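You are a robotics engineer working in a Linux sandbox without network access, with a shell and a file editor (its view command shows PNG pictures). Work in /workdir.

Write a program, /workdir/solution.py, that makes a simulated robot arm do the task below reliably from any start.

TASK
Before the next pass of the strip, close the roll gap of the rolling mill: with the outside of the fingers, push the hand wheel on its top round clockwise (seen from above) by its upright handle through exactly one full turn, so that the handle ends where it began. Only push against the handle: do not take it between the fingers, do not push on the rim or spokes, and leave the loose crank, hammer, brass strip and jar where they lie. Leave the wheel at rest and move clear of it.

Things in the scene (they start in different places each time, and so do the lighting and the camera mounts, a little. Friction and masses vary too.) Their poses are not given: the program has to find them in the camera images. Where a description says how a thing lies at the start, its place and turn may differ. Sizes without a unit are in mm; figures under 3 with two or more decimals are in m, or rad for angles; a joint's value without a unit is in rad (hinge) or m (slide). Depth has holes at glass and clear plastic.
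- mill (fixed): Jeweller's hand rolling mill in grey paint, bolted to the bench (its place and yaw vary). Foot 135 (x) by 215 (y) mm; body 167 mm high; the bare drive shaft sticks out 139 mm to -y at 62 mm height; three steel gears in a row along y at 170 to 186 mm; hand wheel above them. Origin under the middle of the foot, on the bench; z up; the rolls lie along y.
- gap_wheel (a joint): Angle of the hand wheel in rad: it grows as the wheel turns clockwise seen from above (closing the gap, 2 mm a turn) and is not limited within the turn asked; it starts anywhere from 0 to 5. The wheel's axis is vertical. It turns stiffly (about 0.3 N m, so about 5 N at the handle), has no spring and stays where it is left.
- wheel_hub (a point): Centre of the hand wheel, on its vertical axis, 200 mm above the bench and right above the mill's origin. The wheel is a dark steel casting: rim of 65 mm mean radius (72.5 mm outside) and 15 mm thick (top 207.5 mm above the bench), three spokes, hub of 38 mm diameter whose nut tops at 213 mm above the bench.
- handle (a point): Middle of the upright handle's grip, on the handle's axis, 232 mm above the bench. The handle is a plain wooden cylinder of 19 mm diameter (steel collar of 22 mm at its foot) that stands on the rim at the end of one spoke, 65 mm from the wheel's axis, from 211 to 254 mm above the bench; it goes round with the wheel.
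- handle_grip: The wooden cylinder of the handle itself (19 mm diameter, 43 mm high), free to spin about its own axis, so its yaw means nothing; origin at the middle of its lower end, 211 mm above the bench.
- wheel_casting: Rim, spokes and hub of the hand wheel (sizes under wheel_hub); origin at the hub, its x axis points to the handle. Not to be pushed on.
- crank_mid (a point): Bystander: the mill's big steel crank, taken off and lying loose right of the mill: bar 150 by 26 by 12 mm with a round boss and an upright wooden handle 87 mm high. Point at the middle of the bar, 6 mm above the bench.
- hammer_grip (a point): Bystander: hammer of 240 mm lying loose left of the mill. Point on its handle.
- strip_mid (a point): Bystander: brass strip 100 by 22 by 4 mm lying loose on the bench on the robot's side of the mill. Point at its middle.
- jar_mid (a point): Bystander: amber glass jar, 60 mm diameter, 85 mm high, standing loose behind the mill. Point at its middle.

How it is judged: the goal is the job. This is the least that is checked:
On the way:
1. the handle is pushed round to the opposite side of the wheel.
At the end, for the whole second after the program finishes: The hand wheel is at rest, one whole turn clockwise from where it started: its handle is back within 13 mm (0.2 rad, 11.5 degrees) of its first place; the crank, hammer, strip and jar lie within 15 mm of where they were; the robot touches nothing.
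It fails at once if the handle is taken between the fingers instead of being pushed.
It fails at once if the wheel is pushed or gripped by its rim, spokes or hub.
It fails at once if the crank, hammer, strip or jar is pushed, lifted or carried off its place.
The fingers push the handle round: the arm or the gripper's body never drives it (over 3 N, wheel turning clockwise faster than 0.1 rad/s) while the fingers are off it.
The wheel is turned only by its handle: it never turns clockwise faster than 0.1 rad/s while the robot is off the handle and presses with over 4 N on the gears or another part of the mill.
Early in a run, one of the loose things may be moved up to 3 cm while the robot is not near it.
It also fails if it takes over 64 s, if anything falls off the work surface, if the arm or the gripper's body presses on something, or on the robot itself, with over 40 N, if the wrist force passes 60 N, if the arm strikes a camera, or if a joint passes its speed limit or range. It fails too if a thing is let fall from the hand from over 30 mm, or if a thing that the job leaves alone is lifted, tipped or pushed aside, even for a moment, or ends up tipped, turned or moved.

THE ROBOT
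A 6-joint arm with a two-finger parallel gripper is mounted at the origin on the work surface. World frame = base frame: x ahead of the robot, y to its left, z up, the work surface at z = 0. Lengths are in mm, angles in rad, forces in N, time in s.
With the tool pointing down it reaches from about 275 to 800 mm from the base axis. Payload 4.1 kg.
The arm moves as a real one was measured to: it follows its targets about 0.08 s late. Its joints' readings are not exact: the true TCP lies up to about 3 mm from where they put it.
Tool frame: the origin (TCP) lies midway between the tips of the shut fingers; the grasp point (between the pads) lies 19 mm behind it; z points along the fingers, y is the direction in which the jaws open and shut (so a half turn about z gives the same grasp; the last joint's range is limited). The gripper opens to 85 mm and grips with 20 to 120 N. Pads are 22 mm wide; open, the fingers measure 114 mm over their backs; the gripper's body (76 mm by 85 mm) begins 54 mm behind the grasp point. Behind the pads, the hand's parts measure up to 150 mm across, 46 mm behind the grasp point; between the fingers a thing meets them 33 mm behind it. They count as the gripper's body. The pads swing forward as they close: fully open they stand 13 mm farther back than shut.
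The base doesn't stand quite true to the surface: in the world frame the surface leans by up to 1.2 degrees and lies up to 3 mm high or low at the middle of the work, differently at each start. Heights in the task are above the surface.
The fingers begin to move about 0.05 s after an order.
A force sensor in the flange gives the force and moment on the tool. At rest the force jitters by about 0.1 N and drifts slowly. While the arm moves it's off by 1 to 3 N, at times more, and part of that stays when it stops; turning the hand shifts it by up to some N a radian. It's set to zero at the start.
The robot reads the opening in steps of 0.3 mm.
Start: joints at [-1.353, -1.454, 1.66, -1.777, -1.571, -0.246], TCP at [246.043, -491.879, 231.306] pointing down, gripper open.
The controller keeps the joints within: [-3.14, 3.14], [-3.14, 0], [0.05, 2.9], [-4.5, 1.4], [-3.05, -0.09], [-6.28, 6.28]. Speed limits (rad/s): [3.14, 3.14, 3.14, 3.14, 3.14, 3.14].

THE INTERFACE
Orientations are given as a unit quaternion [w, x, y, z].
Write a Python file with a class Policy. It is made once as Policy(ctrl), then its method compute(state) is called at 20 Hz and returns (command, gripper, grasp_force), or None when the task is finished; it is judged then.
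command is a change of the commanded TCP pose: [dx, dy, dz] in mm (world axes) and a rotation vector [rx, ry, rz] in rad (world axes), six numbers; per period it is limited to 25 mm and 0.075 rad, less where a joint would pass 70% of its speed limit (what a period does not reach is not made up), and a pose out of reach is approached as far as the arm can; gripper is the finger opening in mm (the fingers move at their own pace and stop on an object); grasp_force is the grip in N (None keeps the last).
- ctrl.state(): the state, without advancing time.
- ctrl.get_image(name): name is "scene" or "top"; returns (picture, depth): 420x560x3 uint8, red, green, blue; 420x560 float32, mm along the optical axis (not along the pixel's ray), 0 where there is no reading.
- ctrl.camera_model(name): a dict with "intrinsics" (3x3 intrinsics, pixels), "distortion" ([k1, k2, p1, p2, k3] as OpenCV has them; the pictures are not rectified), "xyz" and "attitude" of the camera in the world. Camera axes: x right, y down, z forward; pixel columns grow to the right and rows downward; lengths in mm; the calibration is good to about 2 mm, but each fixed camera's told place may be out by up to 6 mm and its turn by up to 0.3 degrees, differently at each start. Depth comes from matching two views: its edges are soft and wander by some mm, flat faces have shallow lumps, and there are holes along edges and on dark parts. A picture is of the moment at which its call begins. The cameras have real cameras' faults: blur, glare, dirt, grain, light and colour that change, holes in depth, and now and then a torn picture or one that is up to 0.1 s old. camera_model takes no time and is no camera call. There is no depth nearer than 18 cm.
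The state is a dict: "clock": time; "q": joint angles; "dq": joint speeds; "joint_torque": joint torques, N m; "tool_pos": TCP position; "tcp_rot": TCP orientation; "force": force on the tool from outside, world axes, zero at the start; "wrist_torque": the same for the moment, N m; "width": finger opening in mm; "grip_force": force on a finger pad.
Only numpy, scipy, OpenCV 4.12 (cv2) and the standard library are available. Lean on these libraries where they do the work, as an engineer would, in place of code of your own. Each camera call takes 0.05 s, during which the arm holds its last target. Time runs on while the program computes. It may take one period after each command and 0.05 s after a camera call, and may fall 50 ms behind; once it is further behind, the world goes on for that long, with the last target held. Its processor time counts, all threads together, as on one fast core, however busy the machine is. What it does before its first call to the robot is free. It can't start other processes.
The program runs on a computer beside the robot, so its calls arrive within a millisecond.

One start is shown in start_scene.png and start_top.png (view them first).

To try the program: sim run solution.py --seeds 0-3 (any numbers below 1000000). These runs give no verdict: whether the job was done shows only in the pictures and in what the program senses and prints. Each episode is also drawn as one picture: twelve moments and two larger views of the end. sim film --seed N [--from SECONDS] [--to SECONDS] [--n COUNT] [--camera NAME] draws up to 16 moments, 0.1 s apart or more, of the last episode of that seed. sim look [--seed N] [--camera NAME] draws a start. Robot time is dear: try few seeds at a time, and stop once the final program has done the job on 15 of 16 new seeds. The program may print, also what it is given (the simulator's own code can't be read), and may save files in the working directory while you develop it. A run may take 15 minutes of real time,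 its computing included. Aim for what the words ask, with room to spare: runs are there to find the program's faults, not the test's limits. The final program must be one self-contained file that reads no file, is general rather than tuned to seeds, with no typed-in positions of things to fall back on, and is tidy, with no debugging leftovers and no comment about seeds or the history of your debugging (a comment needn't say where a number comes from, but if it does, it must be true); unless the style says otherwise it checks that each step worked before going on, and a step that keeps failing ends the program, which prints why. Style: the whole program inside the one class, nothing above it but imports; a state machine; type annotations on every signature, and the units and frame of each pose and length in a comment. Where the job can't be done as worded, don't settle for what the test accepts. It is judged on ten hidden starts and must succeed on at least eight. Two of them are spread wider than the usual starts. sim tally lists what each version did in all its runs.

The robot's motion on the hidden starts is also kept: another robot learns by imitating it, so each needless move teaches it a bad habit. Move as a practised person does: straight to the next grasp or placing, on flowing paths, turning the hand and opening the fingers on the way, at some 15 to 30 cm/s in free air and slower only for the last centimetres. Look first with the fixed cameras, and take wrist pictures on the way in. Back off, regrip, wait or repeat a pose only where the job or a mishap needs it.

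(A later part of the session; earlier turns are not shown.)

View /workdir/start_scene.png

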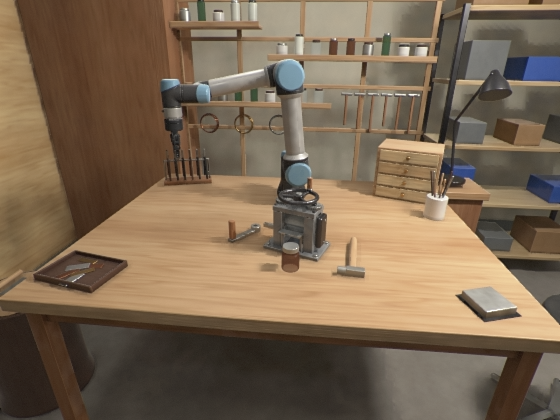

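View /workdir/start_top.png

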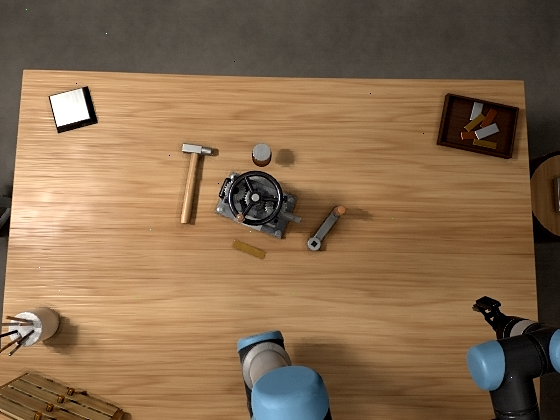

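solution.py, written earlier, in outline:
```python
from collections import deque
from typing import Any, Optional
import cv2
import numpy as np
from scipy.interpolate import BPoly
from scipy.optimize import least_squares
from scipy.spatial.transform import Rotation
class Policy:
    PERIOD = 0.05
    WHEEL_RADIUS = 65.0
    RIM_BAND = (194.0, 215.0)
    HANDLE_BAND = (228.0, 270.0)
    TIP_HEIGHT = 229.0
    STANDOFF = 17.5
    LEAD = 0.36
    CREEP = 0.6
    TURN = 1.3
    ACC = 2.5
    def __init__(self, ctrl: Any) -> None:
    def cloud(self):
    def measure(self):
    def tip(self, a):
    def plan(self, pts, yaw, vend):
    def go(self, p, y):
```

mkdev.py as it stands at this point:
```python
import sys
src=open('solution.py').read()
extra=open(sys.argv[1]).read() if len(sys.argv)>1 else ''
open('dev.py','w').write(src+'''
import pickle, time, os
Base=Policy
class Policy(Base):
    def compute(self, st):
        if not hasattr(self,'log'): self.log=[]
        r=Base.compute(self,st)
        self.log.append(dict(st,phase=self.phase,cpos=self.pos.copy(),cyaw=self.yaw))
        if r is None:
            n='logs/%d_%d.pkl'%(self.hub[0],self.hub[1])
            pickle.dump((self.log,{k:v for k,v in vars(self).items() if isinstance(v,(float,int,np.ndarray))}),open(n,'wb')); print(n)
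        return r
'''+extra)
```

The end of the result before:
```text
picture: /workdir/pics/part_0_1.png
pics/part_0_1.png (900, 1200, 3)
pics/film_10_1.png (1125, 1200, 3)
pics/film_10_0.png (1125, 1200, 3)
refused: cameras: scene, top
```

```bash
cd /workdir; cat > probe.txt <<'E'
class Policy(Base):
    def gen(self):
        a=self.a
        def at(a,dz,dr):
            return self.tip(a)+[dr*np.cos(a),dr*np.sin(a),dz]
        last=None
        for dz,dr in [(0,0),(0,0),(-10,0),(-5,0),(5,0),(10,0),(15,0),(20,0),(0,0),(0,6),(0,12),(0,-6),(0,-12),(0,0)]:
            p0=self.pos.copy(); y0=self.yaw; p1=at(a,dz,dr)
            for k in range(1,11): yield self.go(p0+(p1-p0)*k/10,y0+(a+self.dy-y0)*k/10)
            for k in range(3): yield self.go(self.pos,self.yaw)
            for k in range(70):
                a-=0.008
                yield self.go(at(a,dz,dr),a+self.dy)
                if self.st['grip_force']>1.2: break
            hit=a
            for k in range(3):
                a-=0.008
                yield self.go(at(a,dz,dr),a+self.dy)
            for k in range(4): yield self.go(self.pos,self.yaw)
            Rm=Rotation.from_quat(self.st['tcp_rot'],scalar_first=True).inv()
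            F,M=Rm.apply(self.st['force']),Rm.apply(self.st['wrist_torque']); g=self.st['grip_force']
            if last is None:
                cv2.imwrite('touch.png',self.ctrl.get_image('scene')[0][...,::-1])
            end=a
            for k in range(5):
                a+=0.03
                yield self.go(at(a,dz,dr),a+self.dy)
            for k in range(4): yield self.go(self.pos,self.yaw)
            Rm=Rotation.from_quat(self.st['tcp_rot'],scalar_first=True).inv()
            print(dz,dr,'early mm',None if last is None else round((hit-last)*65,1),'g %.1f'%g,(F-Rm.apply(self.st['force'])).round(1),(M-Rm.apply(self.st['wrist_torque'])).round(2))
            last=end
        while True: yield None
    def compute(self,st):
        self.st=st
        if self.phase=='push':
            if not hasattr(self,'g'): self.g=self.gen()
            return next(self.g)
        return Base.compute(self,st)
E
python3 mkdev.py probe.txt; sim run dev.py --seeds 1; python3 -c "
import cv2
a=cv2.imread('touch.png'); cv2.imwrite('v0.png',cv2.resize(a[110:240,220:340],None,fx=8,fy=8,interpolation=cv2.INTER_CUBIC))"
```

View /workdir/v0.png

```text
seed 1: ran (39.6 s)
  peaks (forces smoothed over 0.04 s; joint_speed as a share of its limit): {'wrist_N': 9.48, 'joint_speed': 0.31}
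  printed:
    start [523.31058391  64.53001325] -56.29955048716436
    0 0 early mm None g 2.4 [ 1.6  3.5 -0.1] [-1.19  0.13 -0.04]
    0 0 early mm -0.7 g 2.4 [1.3 4.3 0.1] [-1.2   0.16 -0.04]
    -10 0 early mm 0.9 g 1.7 [ 0.8  4.9 -1.8] [-1.11  0.14 -0.01]
    -5 0 early mm -1.7 g 2.4 [ 0.2  4.3 -0. ] [-1.18  0.13 -0.02]
    5 0 early mm -0.7 g 2.4 [0.8 4.5 0.9] [-1.22  0.13 -0.04]
    10 0 early mm -0.7 g 2.4 [0.5 4.5 0. ] [-1.23  0.17 -0.02]
    15 0 early mm -0.7 g 2.4 [ 0.8  3.7 -0.3] [-1.27  0.23 -0.04]
    20 0 early mm -1.7 g 2.1 [1.2 4.6 0.9] [-1.28  0.27 -0.02]
    0 0 early mm 1.4 g 2.4 [1.6 4.2 0.9] [-1.21  0.15 -0.03]
    0 6 early mm -0.7 g 2.4 [0.7 5.  1.3] [-1.17  0.02 -0.  ]
    0 12 early mm -0.7 g 2.4 [1.  4.9 0.6] [-1.16  0.05  0.01]
    0 -6 early mm -3.3 g 4.4 [6.7 4.7 0. ] [-1.27  1.81  0.07]
    0 -12 early mm -7.9 g 4.7 [ 9.4  1.6 -1. ] [-0.48  2.37  0.03]
    0 0 early mm 9.2 g 2.4 [1.1 4.  1.6] [-1.21  0.21 -0.05]
seed 1 drawn, picture: /workdir/pics/film_11_1.png
1 run
```

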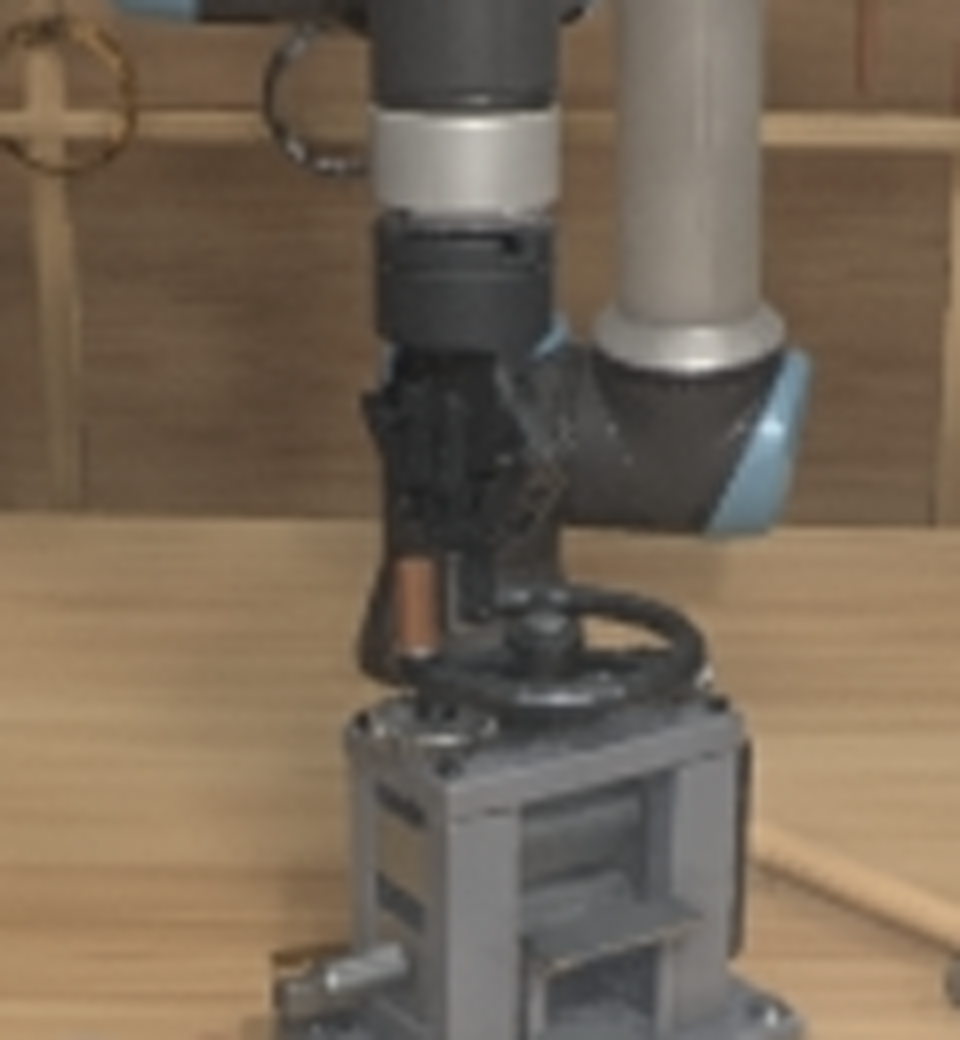

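```bash
cd /workdir; cat > bias.py <<'E'
import pickle,sys,numpy as np
from scipy.spatial.transform import Rotation as R
np.set_printoptions(precision=2,suppress=True,linewidth=220)
for f in sys.argv[1:]:
    log,v=pickle.load(open(f,'rb'))
    Rm=R.from_quat([s['tcp_rot'] for s in log],scalar_first=True); x=Rm.apply([1,0,0]); yaw=np.unwrap(np.arctan2(x[:,1],x[:,0]))
    q6=np.array([s['q'][5] for s in log]); g=np.array([s['grip_force'] for s in log]); ph=np.array([s['phase'] for s in log])
    M=np.array([s['wrist_torque'] for s in log]); Mt=Rm.inv().apply(M); mt=Mt[:,0]+1j*Mt[:,1]
    k=np.argmax(g>0.2); print(f,k)
    for name,D in(('yaw',yaw-yaw[0]),('q6',-(q6-q6[0])),('-yaw',yaw[0]-yaw),('-q6',q6-q6[0])):
        b=1-np.exp(1j*D); c=(mt[k-8:k]/b[k-8:k]).mean(); r=mt-c*b
        print(name,np.round(c,2),'free rms %.3f'%np.sqrt(np.mean(abs(r[:k])**2)))
        print('  x',r.real[k:k+115:5]);print('  y',r.imag[k:k+115:5])
E
python3 bias.py logs/*.pkl
```

```text
logs/523_64.pkl 80
yaw 0.03j free rms 0.045
  x [-0.15 -1.27 -1.27 -1.37 -1.33 -1.35 -1.34 -1.36 -1.39 -1.38 -1.36 -1.37 -1.38 -1.4  -1.4  -1.38 -1.37 -1.35 -1.33 -1.31 -1.31 -1.2  -1.13]
  y [-0.01  0.17  0.25  0.2   0.08  0.06  0.04  0.03  0.02 -0.01 -0.12 -0.19 -0.22 -0.23 -0.11 -0.09 -0.08 -0.09 -0.09 -0.09  0.03  0.09  0.1 ]
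q6 (-0.01+0.02j) free rms 0.046
  x [-0.15 -1.27 -1.27 -1.36 -1.33 -1.34 -1.33 -1.35 -1.36 -1.35 -1.33 -1.34 -1.34 -1.37 -1.37 -1.36 -1.35 -1.34 -1.32 -1.31 -1.31 -1.19 -1.13]
  y [-0.01  0.17  0.25  0.21  0.09  0.08  0.06  0.05  0.04 -0.   -0.12 -0.19 -0.23 -0.24 -0.12 -0.11 -0.1  -0.1  -0.1  -0.1   0.03  0.09  0.1 ]
-yaw (-0.01+0.02j) free rms 0.058
  x [-0.15 -1.26 -1.25 -1.34 -1.29 -1.29 -1.28 -1.3  -1.33 -1.33 -1.33 -1.36 -1.38 -1.41 -1.42 -1.42 -1.41 -1.39 -1.36 -1.34 -1.32 -1.19 -1.12]
  y [-0.01  0.17  0.25  0.21  0.08  0.07  0.05  0.04  0.03 -0.01 -0.12 -0.19 -0.22 -0.23 -0.11 -0.09 -0.09 -0.09 -0.09 -0.09  0.03  0.09  0.1 ]
-q6 (0.01+0.03j) free rms 0.054
  x [-0.15 -1.26 -1.25 -1.34 -1.3  -1.3  -1.3  -1.32 -1.36 -1.36 -1.36 -1.39 -1.41 -1.44 -1.45 -1.44 -1.42 -1.39 -1.36 -1.34 -1.32 -1.19 -1.12]
  y [-0.01  0.17  0.25  0.21  0.09  0.08  0.06  0.05  0.04 -0.   -0.12 -0.2  -0.23 -0.25 -0.13 -0.11 -0.11 -0.11 -0.1  -0.1   0.03  0.09  0.11]
logs/612_-116.pkl 82
yaw (0.16-0.2j) free rms 0.038
  x [1.06 1.24 1.26 1.38 1.35 1.32 1.32 1.32 1.32 1.32 1.31 1.34 1.32 1.33 1.34 1.32 1.32 1.31 1.32 1.33 1.28 1.19 1.17]
  y [ 0.03 -0.06 -0.06 -0.07 -0.06 -0.06 -0.05 -0.07 -0.04  0.08  0.08  0.09  0.09  0.09  0.09  0.07  0.07  0.07  0.09 -0.06 -0.07 -0.05 -0.06]
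q6 (0.24-0.1j) free rms 0.093
  x [1.07 1.28 1.3  1.44 1.42 1.37 1.35 1.31 1.27 1.22 1.18 1.18 1.15 1.15 1.16 1.16 1.18 1.19 1.23 1.27 1.27 1.21 1.2 ]
  y [ 0.02 -0.08 -0.1  -0.13 -0.17 -0.22 -0.25 -0.29 -0.27 -0.15 -0.12 -0.09 -0.05 -0.03  0.01  0.02  0.03  0.06  0.09 -0.05 -0.06 -0.06 -0.07]
-yaw (0.23-0.12j) free rms 0.363
  x [1.01 1.15 1.12 1.18 1.07 0.97 0.94 0.93 0.97 1.03 1.1  1.23 1.32 1.42 1.51 1.55 1.58 1.56 1.52 1.46 1.33 1.16 1.11]
  y [-0.03 -0.17 -0.24 -0.32 -0.41 -0.5  -0.53 -0.55 -0.48 -0.28 -0.17 -0.05  0.09  0.2   0.31  0.36  0.38  0.37  0.34  0.1  -0.02 -0.1  -0.14]
-q6 (0.15-0.21j) free rms 0.301
  x [1.03 1.18 1.17 1.26 1.19 1.14 1.14 1.15 1.19 1.23 1.28 1.38 1.43 1.5  1.56 1.57 1.58 1.54 1.5  1.44 1.32 1.17 1.13]
  y [-0.04 -0.2  -0.27 -0.36 -0.45 -0.52 -0.52 -0.49 -0.38 -0.14  0.    0.15  0.29  0.4   0.5   0.53  0.53  0.49  0.43  0.15 -0.   -0.11 -0.16]
```

```bash
cd /workdir; cat > solution.py <<'E'
from collections import deque
from typing import Any, NamedTuple, Optional

import cv2
import numpy as np
from scipy.interpolate import BPoly
from scipy.optimize import least_squares
from scipy.spatial.transform import Rotation


class Policy:
    """Push the mill's hand wheel one turn clockwise with the back of a shut finger.

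    States: look -> approach -> touch -> turn -> withdraw -> check. The hand points
    down and turns with the wheel, so one finger's flat back always faces the handle.
    The turn is counted from where the handle is first felt, which cancels the
    cameras' placing error. A check that finds the turn unfinished leads to approach.

    Units are mm, rad, s and N. Positions are in the world frame and heights are above
    the bench. Bearings (about the wheel's axis) and yaws are taken from world +x,
    anticlockwise seen from above, so a clockwise turn lowers them.
    """

    Action = tuple[np.ndarray, float, float]  # pose change (mm, rad; world), opening mm, grip N

    class View(NamedTuple):
        bench: np.ndarray  # world plane z = bench @ (x, y, 1), mm
        hub: np.ndarray  # wheel's axis, world xy, mm
        bearing: float  # of the handle, rad

    # Wheel
    WHEEL_RADIUS = 65.0  # mm, from the axis to the rim's core and to the handle
    RIM_HEIGHTS = (194.0, 215.0)  # mm above the bench, depth points taken as rim
    HANDLE_HEIGHTS = (228.0, 270.0)  # mm above the bench, depth points taken as handle
    SKIN_TO_CORE = 5.9  # mm along a ray, mean way from the rim's surface to its core

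    # Cameras
    CAMERAS = ("top", "scene")  # the more trusted one first
    SEARCH_RANGE = (250.0, 900.0)  # mm from the base axis, ahead of the robot
    CELL = 4.0  # mm, side of a cell of the world xy map in which the rim is sought
    GOOD_FRAMES, MAX_FRAMES = 3, 10
    MAX_DISAGREEMENT = 25.0  # mm between the two cameras' hubs

    # Robot
    PERIOD = 0.05  # s
    GRIP = 40.0  # N, holds the fingers shut
    SHOULDER_OFFSET = 133.0  # mm from the arm's plane to the TCP
    WRIST_LIMIT = 5.95  # rad, usable range of the last joint either way
    WRIST_TOP = 380.0  # mm from the TCP up to the top of the wrist
    LEVER = 0.25  # m, wrist moment per unit of side force at the fingertips
    UP = np.array([0.0, 0.0, 1.0])  # world

    # Pushing
    TIP_HEIGHT = 233.0  # mm above the bench: clear of the rim, only the fingertip at the handle
    STANDOFF = 24.0  # mm from the TCP to the handle's axis: finger thickness + handle radius
    LEAD = 0.22  # rad of free arc before the handle's expected place
    SEARCH = 0.35  # rad past that place after which the handle counts as missed
    CREEP_RATE, TURN_RATE = 0.6, 1.3  # rad/s
    TURN_ACCELERATION = 2.5  # rad/s^2
    TOUCH_FORCE = 1.5  # N
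    JOLT_FORCE = 22.0  # N of sudden change that means a collision or a jam
    MAX_LOST_PERIODS = 5
    FLAT_SLOPE = 0.12  # side force / push force that friction on the flat back explains
    STEER_GAIN, MAX_STEER = 2.5, 1.2  # mm sideways per period: per unit of slope, at most
    TOLERANCE = 0.1  # rad between the handle's first and last bearing
    MAX_ATTEMPTS = 3

    # Free motion
    SPEED = 270.0  # mm/s
    ACCELERATION, BRAKING = 600.0, 400.0  # mm/s^2
    YAW_RATE, YAW_RAMP = 1.4, 0.4  # rad/s, s
    HOP = 75.0  # mm above the pushing height for the control points that clear the handle
    BACK_OFF = 15.0  # mm behind the finger's pushing place at which it sinks and rises
    ASIDE = 170.0  # mm from the top camera's line of sight to the hub at which the hand ends
    MAX_ARRIVAL_ERROR = 15.0  # mm between commanded and reported TCP, lag included

    def __init__(self, ctrl: Any) -> None:
        self.ctrl = ctrl
        self.phase = "look"
        self.attempts = 0
        self.mishap = ""

        self.pos = np.zeros(3)  # commanded TCP, world, mm
        self.yaw = 0.0  # commanded yaw of the tool's x axis, rad, not wrapped
        self.path: deque[tuple[np.ndarray, float]] = deque()  # (pos, yaw) for each period

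        self.bench = np.zeros(3)  # as in View
        self.hub = np.zeros(2)  # world xy, mm
        self.first_bearings: dict[str, float] = {}  # handle at the start by each camera, rad
        self.remaining = 2 * np.pi  # rad of clockwise turn still to make
        self.bearing = 0.0  # of the handle's place against the finger, rad, not wrapped
        self.seen_bearing = 0.0  # of the handle before this attempt, rad
        self.yaw_offset = 0.0  # yaw - bearing while pushing, a multiple of pi, rad
        self.goal = np.zeros(2)  # where the handle must end, world xy, mm
        self.rate = 0.0  # rad/s, clockwise
        self.lost_periods = 0

        self.start_rotation = self._rotation(ctrl.state())  # tool to world, sensor zeroed
        self.calm_force = np.zeros(3)  # slow mean of the force, world, N
        self.free_air: list[tuple[np.ndarray, np.ndarray]] = []  # (rotation change, moment)
        self.moment_offset = np.zeros(3)  # sensor's own offset, tool frame, N m

    def compute(self, state: dict) -> Optional[Action]:
        jolt = state["force"] - self.calm_force
        self.calm_force += 0.1 * jolt
        if self.phase in ("approach", "touch", "turn") and np.linalg.norm(jolt) > self.JOLT_FORCE:
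            self._begin_withdraw(self.BACK_OFF, "the hand met something hard")
        handlers = {"look": self._look, "approach": self._approach, "touch": self._touch,
                    "turn": self._turn, "withdraw": self._withdraw, "check": self._check}
        while self.phase != "done":
            action = handlers[self.phase](state)
            if action is not None:
                return action
        return None

    # States: each returns this period's action, or None after changing the state.

    def _look(self, state: dict) -> None:
        views = {name: view for name in self.CAMERAS if (view := self._view(name)) is not None}
        if not views:
            return self._finish("Failed: neither camera finds the hand wheel and its handle.")
        best = next(iter(views.values()))
        views = {name: view for name, view in views.items()
                 if np.linalg.norm(view.hub - best.hub) < self.MAX_DISAGREEMENT}
        self.bench = best.bench
        self.hub = np.mean([view.hub for view in views.values()], axis=0)
        self.first_bearings = {name: view.bearing for name, view in views.items()}
        return self._begin_approach(best.bearing)

    def _approach(self, state: dict) -> Optional[Action]:
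        self.free_air.append((self._rotation(state) - self.start_rotation, state["wrist_torque"]))
        if self.path:
            return self._move(*self.path.popleft())
        if np.linalg.norm(state["tool_pos"] - self.pos) > self.MAX_ARRIVAL_ERROR:
            return self._begin_withdraw(0.0, "the arm did not reach the handle")
        if state["width"] > 3.0:  # mm
            return self._begin_withdraw(0.0, "the fingers did not shut")
        # The sensor's offset turns with the hand, so in free air it reads (R - R0) @ offset.
        changes, moments = zip(*self.free_air)
        self.moment_offset = np.linalg.lstsq(np.vstack(changes), np.hstack(moments), rcond=0.05)[0]
        self.phase = "touch"
        return None

    def _touch(self, state: dict) -> Optional[Action]:
        push, _ = self._finger_load(state)
        if push > self.TOUCH_FORCE:
            # On average the contact began half a period ago.
            felt = state["tool_pos"][:2] + self.STANDOFF * self._ahead(self.bearing)[:2]
            bearing = self._bearing_of(felt, self.bearing) + self.CREEP_RATE * self.PERIOD / 2
            self.goal = self.hub + self.WHEEL_RADIUS * self._outward(bearing - self.remaining)
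            self.remaining -= bearing - self.bearing
            self.rate, self.lost_periods = self.CREEP_RATE, 0
            self.phase = "turn"
            return None
        if self.bearing < self.seen_bearing - self.SEARCH:
            return self._begin_withdraw(0.0, "the finger did not find the handle")
        return self._advance(self.CREEP_RATE * self.PERIOD)

    def _turn(self, state: dict) -> Optional[Action]:
        if self.remaining < 1e-3:
            return self._begin_withdraw(self.BACK_OFF, "")
        push, side = self._finger_load(state)
        if np.hypot(push, side) > self.TOUCH_FORCE:
            self.lost_periods = 0
            self._steer(side / max(push, self.TOUCH_FORCE))
        else:
            self.lost_periods += 1
            if self.lost_periods > self.MAX_LOST_PERIODS:
                return self._begin_withdraw(0.0, "the handle slipped off the finger")
        left = self.bearing - self._bearing_of(self.goal, self.bearing - self.remaining)
        self.rate = min(self.TURN_RATE, self.rate + self.TURN_ACCELERATION * self.PERIOD,
                        np.sqrt(2 * self.TURN_ACCELERATION * max(left, 0.0)))
        step = float(np.clip(left, 0.0, self.rate * self.PERIOD))
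        self.remaining = left - step
        return self._advance(step)

    def _withdraw(self, state: dict) -> Optional[Action]:
        if self.path:
            return self._move(*self.path.popleft())
        self.phase = "check"
        return None

    def _check(self, state: dict) -> None:
        for name, first in self.first_bearings.items():
            view = self._view(name)
            if view is not None:
                break
        else:
            return self._finish("Failed: no camera finds the handle to check the turn.")
        # The camera gives the handle's bearing; the felt travel gives the whole turns.
        self.remaining = self._nearest(view.bearing - first, self.remaining)
        degrees = 360 - np.degrees(self.remaining)
        if abs(self.remaining) < self.TOLERANCE:
            return self._finish(f"Done: the wheel was turned {degrees:.1f} degrees clockwise.")
        if self.remaining < 0:
            return self._finish(f"Failed: the wheel went too far, {degrees:.1f} degrees.")
        reason = f"{self.mishap or 'the push fell short'} ({degrees:.1f} degrees turned)"
        if self.attempts >= self.MAX_ATTEMPTS:
            return self._finish(f"Failed after {self.attempts} attempts: {reason}.")
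        print(f"Trying again: {reason}.")
        return self._begin_approach(view.bearing)

    # Changes of state

    def _begin_approach(self, seen_bearing: float) -> None:
        """Plan one arc from rest, over the handle and down into the circle behind it."""
        state = self.ctrl.state()
        rotation = self._rotation(state)
        self.pos = np.array(state["tool_pos"], dtype=float)
        self.yaw = float(np.arctan2(rotation[1, 0], rotation[0, 0]))
        self.seen_bearing, self.bearing = seen_bearing, seen_bearing + self.LEAD
        entry = self._tip(self.bearing)  # world, mm

        # Either finger can push: take the least turn that leaves the last joint room to go round.
        base = np.arctan2(entry[1], entry[0]) - np.arcsin(self.SHOULDER_OFFSET / np.hypot(*entry[:2]))
        turns = self._nearest(self.bearing - self.yaw, 0.0) + np.pi * np.arange(-4, 5)
        wrist = state["q"][5] + base - state["q"][0] - turns
        room = (wrist > -self.WRIST_LIMIT) & (wrist + self.LEAD + self.remaining < self.WRIST_LIMIT)
        yaw = self.yaw + min(turns[room], key=abs)
        self.yaw_offset = yaw - self.bearing

        behind = entry - self.BACK_OFF * self._ahead(self.bearing)
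        above = behind + self.HOP * self.UP
        on_the_way = self.pos + 0.3 * (entry - self.pos)
        on_the_way[2] = above[2]
        self._plan([self.pos, on_the_way, above, above, above, behind, entry], yaw,
                   self.CREEP_RATE * self.WHEEL_RADIUS)
        self.attempts += 1
        self.phase = "approach"

    def _begin_withdraw(self, back_off: float, mishap: str) -> None:
        """Plan one arc: back_off mm off the handle, up, and aside out of the top camera's view."""
        reach, azimuth = np.hypot(*self.hub), np.arctan2(self.hub[1], self.hub[0])  # mm, rad
        height = self._tip(self.bearing)[2]  # world z, mm
        camera = self.ctrl.camera_model("top")["xyz"]  # world, mm
        sight = (camera[:2] - self.hub) * self.WRIST_TOP / (camera[2] - height)  # mm from the hub
        aside = self.ASIDE + max(0.0, sight @ self._ahead(azimuth)[:2])  # mm
        end = np.append(reach * self._outward(azimuth - aside / reach), height + self.HOP)

        behind = self.pos - back_off * self._ahead(self.bearing)
        above = np.append(behind[:2], end[2])
        self._plan([self.pos, behind + 0.1 * (above - behind), above, above, above, end], self.yaw, 0.0)
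        self.mishap = mishap
        self.phase = "withdraw"

    def _finish(self, message: str) -> None:
        print(message)
        self.phase = "done"

    # Motion

    def _plan(self, controls: list[np.ndarray], yaw: float, end_speed: float) -> None:
        """Time a Bezier curve (world, mm) from rest to end_speed (mm/s), turning to yaw."""
        curve = BPoly(np.array(controls)[:, None, :], [0, 1])(np.linspace(0, 1, 400))
        pieces = np.linalg.norm(np.diff(curve, axis=0), axis=1)
        way = np.append(0.0, np.cumsum(pieces))
        speed = np.sqrt(np.minimum(2 * self.ACCELERATION * way,
                                   end_speed**2 + 2 * self.BRAKING * (way[-1] - way)))
        speed = np.minimum(speed, self.SPEED)
        times = np.append(0.0, np.cumsum(2 * pieces / (speed[1:] + speed[:-1])))

        duration = max(times[-1], abs(yaw - self.yaw) / self.YAW_RATE + self.YAW_RAMP)
        count = int(np.ceil(duration / self.PERIOD))
        ticks = np.arange(1, count + 1)
        points = np.column_stack([np.interp(ticks / count * times[-1], times, c) for c in curve.T])
        pace = np.minimum(np.minimum(ticks, ticks[::-1]) * self.PERIOD, self.YAW_RAMP)
        yaws = self.yaw + (yaw - self.yaw) * np.cumsum(pace) / pace.sum()
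        self.path = deque(zip(points, yaws))

    def _move(self, pos: np.ndarray, yaw: float) -> Action:
        """Command the TCP to pos (world, mm) and yaw, with the fingers shut."""
        command = np.append(pos - self.pos, (yaw - self.yaw) * self.UP)
        self.pos, self.yaw = pos, yaw
        return command, 0.0, self.GRIP

    def _advance(self, step: float) -> Action:
        """Go step rad clockwise round the wheel."""
        self.bearing -= step
        return self._move(self._tip(self.bearing), self.bearing + self.yaw_offset)

    def _steer(self, slope: float) -> None:
        """A slanted load means the handle is on the finger's edge: shift the circle toward it."""
        excess = slope - np.clip(slope, -self.FLAT_SLOPE, self.FLAT_SLOPE)
        shift = np.clip(self.STEER_GAIN * excess, -self.MAX_STEER, self.MAX_STEER)  # mm
        self.hub = self.hub - shift * self._outward(self.bearing)

    def _finger_load(self, state: dict) -> tuple[float, float]:
        """Backward and outward force on the finger (N), from the moment: it is the less noisy."""
        drift = (self._rotation(state) - self.start_rotation) @ self.moment_offset
        force = np.cross(self.UP, state["wrist_torque"] - drift) / self.LEVER  # world
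        bearing = self._bearing_of(state["tool_pos"][:2] + self.STANDOFF * self._ahead(self.bearing)[:2], 0.0)
        return float(-force @ self._ahead(bearing)), float(force[:2] @ self._outward(bearing))

    # Geometry

    def _tip(self, bearing: float) -> np.ndarray:
        """TCP (world, mm) at which the finger's back touches a handle at this bearing."""
        xy = (self.hub + self.WHEEL_RADIUS * self._outward(bearing)
              - self.STANDOFF * self._ahead(bearing)[:2])
        return np.append(xy, self.bench @ np.append(xy, 1.0) + self.TIP_HEIGHT)

    def _bearing_of(self, point: np.ndarray, near: float) -> float:
        """Bearing of a point (world xy, mm), within half a turn of near."""
        x, y = point - self.hub
        return self._nearest(np.arctan2(y, x), near)

    @staticmethod
    def _nearest(angle: float, near: float) -> float:
        """The angle plus the whole turns that bring it closest to near."""
        return float(near + (angle - near + np.pi) % (2 * np.pi) - np.pi)

    @staticmethod
    def _outward(bearing: float) -> np.ndarray:
        """Unit vector (world xy) along a bearing."""
        return np.array([np.cos(bearing), np.sin(bearing)])

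    @staticmethod
    def _ahead(bearing: float) -> np.ndarray:
        """Unit vector (world xyz) of clockwise travel at a bearing."""
        return np.array([np.sin(bearing), -np.cos(bearing), 0.0])

    @staticmethod
    def _rotation(state: dict) -> np.ndarray:
        """Rotation matrix from the tool frame to the world."""
        return Rotation.from_quat(state["tcp_rot"], scalar_first=True).as_matrix()

    # Vision

    def _view(self, camera: str) -> Optional[View]:
        """Median of a few frames, so that a torn or holed one does no harm."""
        views = []
        for _ in range(self.MAX_FRAMES):
            view = self._scan(camera)
            if view is not None:
                views.append(view)
            if len(views) == self.GOOD_FRAMES:
                benches, hubs, bearings = zip(*views)
                return self.View(np.mean(benches, axis=0), np.median(hubs, axis=0),
                                 float(np.median(np.unwrap(bearings))))
        return None

    def _scan(self, camera: str) -> Optional[View]:
        """Find bench, wheel and handle in one depth frame."""
        points, rays = self._cloud(camera)
        bench = self._fit_bench(points)
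        if bench is None:
            return None
        heights = points[:, 2] - points[:, :2] @ bench[:2] - bench[2]  # mm above the bench
        cores = points[:, :2] + self.SKIN_TO_CORE * rays[:, :2]  # world xy, mm
        hub = self._fit_rim(cores[(heights > self.RIM_HEIGHTS[0]) & (heights < self.RIM_HEIGHTS[1])])
        if hub is None:
            return None
        high = cores[(heights > self.HANDLE_HEIGHTS[0]) & (heights < self.HANDLE_HEIGHTS[1])]
        high = high[np.abs(self._rim_error(hub, high)) < 20.0]  # mm
        if len(high) == 0:
            return None
        handle = high[np.linalg.norm(high - np.median(high, axis=0), axis=1) < 20.0]  # mm
        if len(handle) < max(8, 0.7 * len(high)):
            return None
        x, y = handle.mean(axis=0) - hub
        return self.View(bench, hub, float(np.arctan2(y, x)))

    def _cloud(self, camera: str) -> tuple[np.ndarray, np.ndarray]:
        """Depth points within the search range (world, mm) and their unit rays (world)."""
        model = self.ctrl.camera_model(camera)
        _, depth = self.ctrl.get_image(camera)
        rows, columns = np.indices(depth.shape).reshape(2, -1)
        pixels = np.column_stack([columns, rows]).astype(np.float32)[:, None]
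        flat = cv2.undistortPoints(pixels, model["intrinsics"], model["distortion"])[:, 0]
        attitude = Rotation.from_quat(model["attitude"], scalar_first=True)
        rays = attitude.apply(np.column_stack([flat, np.ones(len(flat))]))
        points = model["xyz"] + rays * depth.reshape(-1, 1)
        reach = np.hypot(points[:, 0], points[:, 1])
        keep = ((depth.ravel() > 0) & (points[:, 0] > 0)
                & (reach > self.SEARCH_RANGE[0]) & (reach < self.SEARCH_RANGE[1]))
        return points[keep], rays[keep] / np.linalg.norm(rays[keep], axis=1, keepdims=True)

    @staticmethod
    def _fit_bench(points: np.ndarray) -> Optional[np.ndarray]:
        """The bench's plane (as in View) from points (world, mm)."""
        sample = points[::7]
        design = np.column_stack([sample[:, :2], np.ones(len(sample))])
        plane = np.zeros(3)
        for band in (30.0, 10.0, 5.0):  # mm about the plane so far
            near = np.abs(design @ plane - sample[:, 2]) < band
            if near.sum() < 200:
                return None
            plane = np.linalg.lstsq(design[near], sample[near, 2], rcond=None)[0]
        return plane

    def _fit_rim(self, points: np.ndarray) -> Optional[np.ndarray]:
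        """Centre of the rim among points at its height (both world xy, mm)."""
        edges = np.arange(-self.SEARCH_RANGE[1], self.SEARCH_RANGE[1], self.CELL)
        filled = (np.histogram2d(*points.T, bins=(edges, edges))[0] > 0).astype(np.float32)
        half = int(1.5 * self.WHEEL_RADIUS / self.CELL)
        off_rim = np.abs(self.CELL * np.hypot(*np.ogrid[-half:half + 1, -half:half + 1]) - self.WHEEL_RADIUS)
        ring = np.select([off_rim < 8.0, off_rim < 16.0], [1.0, 0.0], -0.3)  # bands in mm
        score = cv2.filter2D(filled, -1, ring, borderType=cv2.BORDER_CONSTANT)
        hub = edges[list(np.unravel_index(score.argmax(), score.shape))] + self.CELL / 2
        for band in (14.0, 12.0):  # mm about the circle so far
            rim = points[np.abs(self._rim_error(hub, points)) < band]
            if len(rim) < 60:
                return None
            hub = least_squares(self._rim_error, hub, args=(rim,), loss="soft_l1", f_scale=4.0).x
        x, y = (rim - hub).T
        sectors = np.histogram(np.arctan2(y, x), bins=24, range=(-np.pi, np.pi))[0]
        return hub if np.mean(sectors > 0) >= 0.7 else None

    def _rim_error(self, hub: np.ndarray, points: np.ndarray) -> np.ndarray:
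        """How far (mm) points lie outside the rim's circle about hub (both world xy, mm)."""
        return np.linalg.norm(points - hub, axis=1) - self.WHEEL_RADIUS
E
cat > offline.py <<'E'
import pickle,glob,time,numpy as np
from solution import Policy
np.set_printoptions(precision=1,suppress=True)
class C:
    def __init__(s,d): s.d=d; s.i=0
    def state(s): return s.d['st']
    def camera_model(s,n): return s.d[n+'_m']
    def get_image(s,n): s.i+=1; return s.d[n][s.i%3]
for f in sorted(glob.glob('data/c*.pkl')):
    d=pickle.load(open(f,'rb')); p=Policy(C(d)); t=time.process_time()
    r={n:[p._scan(n) for _ in range(3)] for n in p.CAMERAS}; t=time.process_time()-t
    print(f,'%.2fs'%t,*[ (str(v.hub)+' %.1f'%np.degrees(v.bearing)) if v else None for n in r for v in r[n]])
# clearance of finger (22x29 box) to handle while tip is less than 12 mm above the handle's top
def gap(path,H):
    g=[]
    for pos,yaw in path:
        d=H-pos[:2]; u=np.abs([d@[np.cos(yaw),np.sin(yaw)],d@[np.sin(yaw),-np.cos(yaw)]])
        g.append((np.linalg.norm(np.maximum(u-[11,14.5],0))-9.5,pos[2]-254))
    return np.array(g)
res=[]
for hub in [(380,0),(450,280),(450,-280),(550,0),(720,0),(660,280),(660,-280)]:
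  res=[]
  for a in np.arange(-3.1,3.2,0.2):
    p=Policy(C(d)); p.hub=np.array(hub,float); p._begin_approach(a); H=p.hub+65*p._outward(a)
    P=list(p.path); g=gap(P,H); X=np.array([x for x,_ in P]); Y=np.array([y for _,y in P])
    acc=np.linalg.norm(np.diff(X,2,axis=0),axis=1).max()/.0025
    p.bearing=a; p.pos=p._tip(a); p.yaw=a; p._begin_withdraw(p.BACK_OFF,''); W=list(p.path); w=gap(W,H); XW=np.array([x for x,_ in W])
    res.append((len(P)*.05,np.abs(np.diff(Y)).max()*1000,np.linalg.norm(np.diff(X,axis=0),axis=1).max()*20,acc,X[:,2].max(),g[(g[:,1]<12)&(g[:,1]>-12),0].min(),g[g[:,0]<15,1][:-5].min() if (g[:,0]<15).sum()>5 else 99,len(W)*.05,w[(w[:,1]<12)&(w[:,1]>-12),0].min(),w[(w[:,0]<0),1].min() if (w[:,0]<0).any() else 99,np.linalg.norm(np.diff(XW,2,axis=0),axis=1).max()/.0025))
  res=np.array(res); print(hub,'\n min',res.min(0),'\n max',res.max(0))
print('T dyaw v acc zmax gap@top zover | Tw gapw zoverw accw')
E
python3 offline.py
```

```text
data/c000.pkl 2.40s [510.1  34.2] 179.8 [510.4  34.7] 178.7 [510.1  34.5] 179.2 [499.5  37. ] -178.4 [498.4  36.6] -179.3 [501.2  35.8] -180.0
data/c001.pkl 2.38s [627.7 -64.1] -21.0 [627.4 -63.8] -20.4 [627.9 -63.7] -21.3 [628.2 -61. ] -24.0 [628.9 -61.5] -22.4 [629.5 -60.8] -23.3
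data/c002.pkl 2.25s [524.1  64.2] -54.5 [523.3  64.7] -54.4 [523.8  64.8] -56.3 [525.3  53.4] -55.3 [526.   53.7] -53.8 [526.   55.1] -56.7
data/c003.pkl 2.83s [ 613.4 -116.6] 126.8 [ 613.6 -115.9] 128.6 [ 614.  -116.7] 128.2 [ 603.1 -117.7] 125.8 [ 604.9 -118.1] 127.2 [ 603.5 -118. ] 127.9
data/c004.pkl 2.55s [464.9 117. ] -98.1 [465.7 116.8] -98.5 [464.7 118.1] -97.4 [466.2 121.5] -96.0 [466.2 122.7] -97.6 [466.6 122.8] -99.8
data/c005.pkl 2.36s [638.9 182.1] -32.6 [639.1 181.4] -32.3 [638.9 181.5] -32.9 [638.8 176.5] -32.1 [638.8 176.5] -30.3 [638.7 177.7] -32.2
data/c006.pkl 2.27s [603.4   3.1] 166.3 [604.    3.7] 166.9 [603.7   2.7] 165.3 [606.1   1.6] 168.1 [605.6   1.5] 167.5 [606.1   0.6] 167.7
data/c007.pkl 2.36s [639.2 -35.1] 55.5 [638.4 -35. ] 54.9 [638.6 -34.9] 55.2 [641.8 -33.5] 53.9 [641.6 -33.7] 55.2 [642.4 -33.3] 54.9
(380, 0) 
 min [   2.4   31.4  188.6  803.2  301.3   21.3   44.9    1.2    6.3   49.6
 2694.7] 
 max [   3.7   68.6  269.4 1789.2  301.4   22.5   99.     1.7    8.3   99.
 3867.5]
(450, 280) 
 min [   3.4   31.4  229.6 1021.6  301.3   21.4   43.7    1.5    6.3   48.4
 2485.5] 
 max [   4.1   69.   269.9 1561.8  301.4   22.5   99.     2.     6.6   99.
 3179.3]
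(450, -280) 
 min [   1.6   29.3  140.7  650.7  301.2   20.9   45.9    1.2    6.3   49.5
 2678.1] 
 max [   3.2   68.6  268.9 2343.2  301.4   22.4   99.     1.7    6.6   99.
 3844.9]
(550, 0) 
 min [   2.6   29.6  193.2  850.6  301.3   21.4   44.9    1.2    6.4   49.6
 2684.2] 
 max [   3.7   68.6  269.9 1795.7  301.4   22.5   99.     1.7    8.3   99.
 3872.5]
(720, 0) 
 min [   3.    25.8  217.3 1014.4  301.3   21.5   44.5    1.2    6.3   49.5
 2692.4] 
 max [   3.7   68.3  269.9 1672.9  301.4   22.5   99.     1.7    8.3   99.
 3850.5]
(660, 280) 
 min [   3.7   26.3  248.7 1169.4  301.3   21.9   43.1    1.4    6.3   49.
 2518.9] 
 max [   4.2   68.3  269.8 1566.7  301.4   22.5   99.     2.     6.6   99.
 3322.3]
(660, -280) 
 min [   2.2   26.1  176.9  781.7  301.3   21.4   46.1    1.2    6.3   49.5
 2691.1] 
 max [   3.4   68.6  269.7 1890.   301.4   22.6   99.     1.7    6.6   99.
 3852.1]
T dyaw v acc zmax gap@top zover | Tw gapw zoverw accw
```

```bash
cd /workdir; python3 - <<'E'
s=open('solution.py').read()
def rep(a,b):
    global s
    assert s.count(a)==1,a
    s=s.replace(a,b)
rep('''        curve = BPoly(np.array(controls)[:, None, :], [0, 1])(np.linspace(0, 1, 400))
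        pieces = np.linalg.norm(np.diff(curve, axis=0), axis=1)
        way = np.append(0.0, np.cumsum(pieces))
        speed = np.sqrt(np.minimum(2 * self.ACCELERATION * way,
                                   end_speed**2 + 2 * self.BRAKING * (way[-1] - way)))
        speed = np.minimum(speed, self.SPEED)
''','''        bezier, u = BPoly(np.array(controls)[:, None, :], [0, 1]), np.linspace(0, 1, 400)
        curve, tangent = bezier(u), bezier(u, 1)
        pieces = np.linalg.norm(np.diff(curve, axis=0), axis=1)  # mm
        bend = np.linalg.norm(np.cross(tangent, bezier(u, 2)), axis=1)
        radius = np.linalg.norm(tangent, axis=1) ** 3 / np.maximum(bend, 1e-6)  # mm

        # Squared speed: capped in the bends, then by what speeding up and braking allow.
        square = np.minimum(self.SPEED**2, self.BEND_ACCELERATION * radius)
        square[[0, -1]] = 0.0, end_speed**2
        gain = 2 * self.ACCELERATION * np.append(0.0, np.cumsum(pieces))
        square = np.minimum.accumulate(square - gain) + gain
        square = np.minimum.accumulate((square + gain)[::-1])[::-1] - gain
        speed = np.sqrt(np.maximum(square, 0.0))
''')
rep("ACCELERATION, BRAKING = 600.0, 400.0  # mm/s^2","ACCELERATION, BEND_ACCELERATION = 550.0, 900.0  # mm/s^2, along and across the path")
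rep("[self.pos, on_the_way, above, above, above, behind, entry]","[self.pos, on_the_way, above, above, behind, entry]")
rep("[self.pos, behind + 0.1 * (above - behind), above, above, above, end]","[self.pos, behind + 0.1 * (above - behind), above, above, end]")
rep('''        model = self.ctrl.camera_model(camera)
        _, depth = self.ctrl.get_image(camera)
        rows, columns = np.indices(depth.shape).reshape(2, -1)
        pixels = np.column_stack([columns, rows]).astype(np.float32)[:, None]
        flat = cv2.undistortPoints(pixels, model["intrinsics"], model["distortion"])[:, 0]
        attitude = Rotation.from_quat(model["attitude"], scalar_first=True)
        rays = attitude.apply(np.column_stack([flat, np.ones(len(flat))]))
        points''','''        model = self.ctrl.camera_model(camera)
        _, depth = self.ctrl.get_image(camera)
        if camera not in self.rays:
            rows, columns = np.indices(depth.shape).reshape(2, -1)
            pixels = np.column_stack([columns, rows]).astype(np.float32)[:, None]
            flat = cv2.undistortPoints(pixels, model["intrinsics"], model["distortion"])[:, 0]
            attitude = Rotation.from_quat(model["attitude"], scalar_first=True)
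            self.rays[camera] = attitude.apply(np.column_stack([flat, np.ones(len(flat))]))
        rays = self.rays[camera]
        points''')
rep('''        self.bench = np.zeros(3)  # as in View
''','''        self.rays: dict[str, np.ndarray] = {}  # each camera's pixel rays, world, per mm of depth
        self.bench = np.zeros(3)  # as in View
''')
open('solution.py','w').write(s)
E
OMP_NUM_THREADS=1 OPENBLAS_NUM_THREADS=1 python3 offline.py | cut -c1-120; python3 offline.py | head -2
```

```text
data/c000.pkl 0.51s [510.1  34.2] 179.8 [510.4  34.7] 178.7 [510.1  34.5] 179.2 [499.5  37. ] -178.4 [498.4  36.6] -179.
data/c001.pkl 0.52s [627.7 -64.1] -21.0 [627.4 -63.8] -20.4 [627.9 -63.7] -21.3 [628.2 -61. ] -24.0 [628.9 -61.5] -22.4 
data/c002.pkl 0.50s [524.1  64.2] -54.5 [523.3  64.7] -54.4 [523.8  64.8] -56.3 [525.3  53.4] -55.3 [526.   53.7] -53.8 
data/c003.pkl 0.52s [ 613.4 -116.6] 126.8 [ 613.6 -115.9] 128.6 [ 614.  -116.7] 128.2 [ 603.1 -117.7] 125.8 [ 604.9 -118
data/c004.pkl 0.50s [464.9 117. ] -98.1 [465.7 116.8] -98.5 [464.7 118.1] -97.4 [466.2 121.5] -96.0 [466.2 122.7] -97.6 
data/c005.pkl 0.51s [638.9 182.1] -32.6 [639.1 181.4] -32.3 [638.9 181.5] -32.9 [638.8 176.5] -32.1 [638.8 176.5] -30.3 
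data/c006.pkl 0.51s [603.4   3.1] 166.3 [604.    3.7] 166.9 [603.7   2.7] 165.3 [606.1   1.6] 168.1 [605.6   1.5] 167.5 
data/c007.pkl 0.52s [639.2 -35.1] 55.5 [638.4 -35. ] 54.9 [638.6 -34.9] 55.2 [641.8 -33.5] 53.9 [641.6 -33.7] 55.2 [642.
(380, 0) 
 min [  2.2  33.  181.3 461.3 295.5  14.3  29.2   1.2   7.9  37.2 936.8] 
 max [   3.7   68.6  269.9 1021.6  295.6   24.2   99.     1.7    8.4   99.
 1014.2]
(450, 280) 
 min [  3.3  32.3 222.5 702.2 295.5  14.7  27.    1.4   7.8  30.6 950.3] 
 max [   4.1   69.   270.  1024.2  295.6   24.8   99.     2.     8.4   99.
 1018.7]
(450, -280) 
 min [  1.6  31.1 135.3 260.6 295.4  17.6  32.4   1.2   7.9  37.5 938.2] 
 max [   3.2   68.6  269.8 1024.2  295.6   23.8   99.     1.7    8.4   99.
  993.4]
(550, 0) 
 min [  2.5  30.1 186.1 490.5 295.5  14.   30.1   1.2   7.9  33.5 932. ] 
 max [   3.7   68.6  269.9 1013.7  295.6   24.2   99.     1.7    8.4   99.
 1009.3]
(720, 0) 
 min [  2.9  26.7 210.  624.8 295.5  15.6  31.6   1.2   7.9  37.5 931.7] 
 max [   3.7   68.4  270.  1019.1  295.6   24.6   99.     1.7    8.4   99.
  996. ]
(660, 280) 
 min [  3.6  27.  241.5 822.9 295.5  14.3  26.2   1.4   7.8  31.1 939.5] 
 max [   4.1   68.3  269.9 1021.2  295.6   24.9   99.     1.9    8.4   99.
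 1019.3]
(660, -280) 
 min [  2.1  27.3 169.9 410.2 295.5  16.   31.8   1.2   7.9  37.5 940.8] 
 max [   3.4   68.6  269.9 1023.1  295.6   23.8   99.     1.7    8.4   99.
  996.4]
T dyaw v acc zmax gap@top zover | Tw gapw zoverw accw
data/c000.pkl 1.19s [510.1  34.2] 179.8 [510.4  34.7] 178.7 [510.1  34.5] 179.2 [499.5  37. ] -178.4 [498.4  36.6] -179.3 [501.2  35.8] -180.0
data/c001.pkl 1.14s [627.7 -64.1] -21.0 [627.4 -63.8] -20.4 [627.9 -63.7] -21.3 [628.2 -61. ] -24.0 [628.9 -61.5] -22.4 [629.5 -60.8] -23.3
```

```bash
cd /workdir; sed -i 's/LEAD = 0.22/LEAD = 0.26/' solution.py; cat > mkdev.py <<'E'
import sys
src=open('solution.py').read()
extra=open(sys.argv[1]).read() if len(sys.argv)>1 else ''
open('dev.py','w').write(src+'''
import pickle, time, os
Base=Policy
class Policy(Base):
    def _scan(self,c):
        v=Base._scan(self,c)
        if v is None: print('bad frame',c,self.phase)
        return v
    def _view(self,c):
        v=Base._view(self,c)
        if v: print(c,v.hub.round(1),'%.1f z%.1f'%(np.degrees(v.bearing),v.bench@[*v.hub,1]),end=' | ')
        return v
    def compute(self, st):
        if not hasattr(self,'log'): self.log=[]
        was=self.phase
        r=Base.compute(self,st)
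        self.log.append(dict(st,phase=self.phase,was=was,cpos=self.pos.copy(),cyaw=self.yaw,hub=self.hub.copy(),b=self.bearing,seen=self.seen_bearing,goal=self.goal.copy(),load=self._finger_load(st),jolt=np.linalg.norm(st['force']-self.calm_force)))
        if r is None:
            L=self.log
            T=[l for l in L if l['phase']=='turn']; F=[l for l in L if l['phase']=='touch']
            if T and F:
                ld=np.array([l['load'] for l in T[1:]]); fr=np.array([l['load'] for l in F[:-1]] or [[0,0]]); sl=ld[:,1]/ld[:,0]
                g=T[0]['goal']-T[0]['hub']
                print('t0 %.2f'%L[1]['clock'],'touch early %.1f mm'%(65*self._nearest(np.arctan2(g[1],g[0])-T[0]['seen'],0)),'free |load| %.2f'%abs(fr).max(),'push %.1f..%.1f'%(ld[:,0].min(),ld[:,0].max()),'slope %.2f..%.2f'%(sl.min(),sl.max()),'shift',(self.hub-T[0]['hub']).round(1),'grip %.1f..%.1f'%(min(l['grip_force'] for l in T[1:]),max(l['grip_force'] for l in T)),'jolt %.1f'%max(l['jolt'] for l in L),'q6 %.2f..%.2f'%(min(l['q'][5] for l in L),max(l['q'][5] for l in L)))
            pickle.dump(L,open('logs/%d_%d.pkl'%(L[0]['hub'][0],L[0]['hub'][1]),'wb'))
        return r
'''+extra)
E
rm logs/*; python3 mkdev.py; sim run dev.py --seeds 0-3
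```

```text
seed 0: ran (11.9 s)
  peaks (forces smoothed over 0.04 s; joint_speed as a share of its limit): {'wrist_N': 5.56, 'joint_speed': 0.46}
  printed:
    top [ 613.6 -116.6] 128.2 z0.6 | scene [ 603.5 -118. ] 127.2 z7.4 | top [ 613.8 -116.3] 128.8 z0.6 | Done: the wheel was turned 359.4 degrees clockwise.
    t0 0.35 touch early -4.2 mm free |load| 0.14 push 4.8..5.6 slope -0.04..0.10 shift [0. 0.] grip 2.4..2.7 jolt 8.3 q6 -2.91..3.72
seed 1: ran (11.7 s)
  peaks (forces smoothed over 0.04 s; joint_speed as a share of its limit): {'wrist_N': 7.71, 'joint_speed': 0.47}
  printed:
    top [523.8  64.7] -54.5 z-3.0 | scene [526.   53.7] -55.3 z-5.4 | top [523.1  65. ] -53.0 z-3.0 | Done: the wheel was turned 358.5 degrees clockwise.
    t0 0.35 touch early 1.4 mm free |load| 0.18 push 4.5..5.8 slope -0.04..0.11 shift [0. 0.] grip 2.4..2.7 jolt 5.9 q6 -2.61..3.89
seed 2: ran (12.3 s)
  peaks (forces smoothed over 0.04 s; joint_speed as a share of its limit): {'wrist_N': 7.28, 'joint_speed': 0.48}
  printed:
    top [510.1  34.5] 179.2 z2.4 | scene [499.5  36.6] -179.3 z-4.8 | top [510.4  34.8] 179.8 z2.3 | Done: the wheel was turned 359.4 degrees clockwise.
    t0 0.35 touch early -0.2 mm free |load| 0.13 push 4.8..5.9 slope -0.04..0.10 shift [0. 0.] grip 2.4..2.6 jolt 5.9 q6 -3.69..2.88
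seed 3: ran (12.25 s)
  peaks (forces smoothed over 0.04 s; joint_speed as a share of its limit): {'wrist_N': 7.28, 'joint_speed': 0.46}
  printed:
    top [627.7 -63.8] -21.0 z3.8 | scene [628.9 -61. ] -23.3 z-3.7 | top [627.8 -64.3] -19.7 z3.7 | Done: the wheel was turned 358.7 degrees clockwise.
    t0 0.35 touch early 1.6 mm free |load| 0.13 push 4.6..5.7 slope -0.06..0.12 shift [0. 0.] grip 2.4..3.0 jolt 6.5 q6 -3.28..3.22
seed 0 drawn, picture: /workdir/pics/film_15_0.png
seed 1 drawn, picture: /workdir/pics/film_15_1.png
seed 2 drawn, picture: /workdir/pics/film_15_2.png
seed 3 drawn, picture: /workdir/pics/film_15_3.png
4 run
```

```bash
cd /workdir; python3 - <<'E'
s=open('solution.py').read()
def rep(a,b):
    global s
    assert s.count(a)==1,a
    s=s.replace(a,b)
rep('''        push, _ = self._finger_load(state)
        if push > self.TOUCH_FORCE:
            # On average the contact began half a period ago.
            felt = state["tool_pos"][:2] + self.STANDOFF * self._ahead(self.bearing)[:2]
            bearing = self._bearing_of(felt, self.bearing) + self.CREEP_RATE * self.PERIOD / 2
''','''        push, _ = self._finger_load(state)
        if push > self.TOUCH_FORCE:
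            bearing = self._actual_bearing(state)
''')
rep('''        bearing = self._bearing_of(state["tool_pos"][:2] + self.STANDOFF * self._ahead(self.bearing)[:2], 0.0)
''','''        bearing = self._actual_bearing(state)
''')
rep('''    def _bearing_of(self''','''    def _actual_bearing(self, state: dict) -> float:
        """Bearing of the handle's place against the finger now, which lags the commanded one."""
        place = state["tool_pos"][:2] + self.STANDOFF * self._ahead(self.bearing)[:2]  # world, mm
        return self._bearing_of(place, self.bearing)

    def _bearing_of(self''')
open('solution.py','w').write(s)
E
cat > f1.txt <<'E'
P1=Policy
class Policy(P1):
    def _begin_approach(self,b):
        if self.attempts==0:
            k=int(self.hub[0])%4; d=b+k*np.pi/2
            self.hub=self.hub+12*self._outward(d); print('inject',k,(12*self._outward(d)).round(1))
        return P1._begin_approach(self,b)
E
cat > f2.txt <<'E'
P1=Policy
class Policy(P1):
    def _turn(self,st):
        if self.attempts==1 and self.remaining<3.5 and not hasattr(self,'h0'): self.h0=self.hub.copy()
        if self.attempts==1 and hasattr(self,'h0'): self.hub=self.hub+3.5*self._outward(self.bearing)
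        return P1._turn(self,st)
    def _check(self,st):
        if self.attempts==1: self.hub=self.h0
        return P1._check(self,st)
E
python3 mkdev.py f1.txt; sim run dev.py --seeds 4-7;python3 mkdev.py f2.txt; sim run dev.py --seeds 8
```

```text
seed 4: ran (16.0 s)
  peaks (forces smoothed over 0.04 s; joint_speed as a share of its limit): {'wrist_N': 42.45, 'joint_speed': 0.46}
  printed:
    top [603.7   3.1] 166.3 z1.2 | scene [606.1   1.5] 167.7 z8.1 | inject 0 [-11.7   2.8]
    top [603.2   3.3] 164.1 z1.3 | Trying again: the hand met something hard (2.2 degrees turned).
    top [603.7   2.9] 164.1 z1.2 | Done: the wheel was turned 362.3 degrees clockwise.
    t0 0.35 touch early -11.2 mm free |load| 0.14 push 4.2..6.5 slope -0.25..3.37 shift [ 7.3 -2.6] grip 2.4..9.1 jolt 33.7 q6 -3.45..3.26
seed 5: ran (12.5 s)
  peaks (forces smoothed over 0.04 s; joint_speed as a share of its limit): {'wrist_N': 5.99, 'joint_speed': 0.46}
  printed:
    top [638.9 181.5] -32.6 z-1.6 | scene [638.8 176.5] -32.1 z2.7 | inject 2 [-10.1   6.5]
    top [639.2 181.9] -33.3 z-1.4 | Done: the wheel was turned 360.7 degrees clockwise.
    t0 0.35 touch early 0.9 mm free |load| 0.18 push 5.0..5.8 slope -0.42..0.12 shift [ 2.2 -1.8] grip 2.4..2.8 jolt 6.1 q6 -2.74..3.75
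seed 6: ran (12.05 s)
  peaks (forces smoothed over 0.04 s; joint_speed as a share of its limit): {'wrist_N': 5.95, 'joint_speed': 0.46}
  printed:
    top [638.6 -35. ] 55.2 z0.3 | scene [641.8 -33.5] 54.9 z1.4 | inject 0 [6.8 9.9]
    top [639.  -34.2] 54.8 z0.4 | Done: the wheel was turned 360.4 degrees clockwise.
    t0 0.35 touch early -1.4 mm free |load| 0.19 push 4.5..5.7 slope -0.07..0.46 shift [-2.2 -2.2] grip 2.4..3.1 jolt 6.5 q6 -1.35..5.21
seed 7: ran (11.75 s)
  peaks (forces smoothed over 0.04 s; joint_speed as a share of its limit): {'wrist_N': 7.89, 'joint_speed': 0.48}
  printed:
    top [464.9 117. ] -98.1 z0.9 | scene [466.2 122.7] -97.6 z6.3 | inject 1 [11.9 -1.7]
    top [464.7 117. ] -98.4 z0.9 | Done: the wheel was turned 360.3 degrees clockwise.
    t0 0.35 touch early -12.9 mm free |load| 0.20 push 4.9..5.8 slope -0.45..0.12 shift [-5.  -0.2] grip 2.4..2.9 jolt 5.1 q6 -1.83..4.80
seed 4 drawn, picture: /workdir/pics/film_19_4.png
seed 5 drawn, picture: /workdir/pics/film_19_5.png
seed 6 drawn, picture: /workdir/pics/film_19_6.png
seed 7 drawn, picture: /workdir/pics/film_19_7.png
4 run
seed 8: ran (15.55 s)
  peaks (forces smoothed over 0.04 s; joint_speed as a share of its limit): {'wrist_N': 6.23, 'joint_speed': 0.49}
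  printed:
    top [438.2  70.7] 113.9 z4.1 | scene [444.9  73.2] 114.2 z-2.6 | top [438.8  71.1] -52.4 z4.1 | Trying again: the handle slipped off the finger (166.3 degrees turned).
    top [438.3  71.1] 113.4 z4.0 | Done: the wheel was turned 360.5 degrees clockwise.
    t0 0.35 touch early 0.6 mm free |load| 0.18 push 0.0..6.8 slope -1.52..2.37 shift [0. 0.] grip 0.0..3.5 jolt 6.9 q6 -2.31..4.28
seed 8 drawn, picture: /workdir/pics/film_20_8.png
1 run
```

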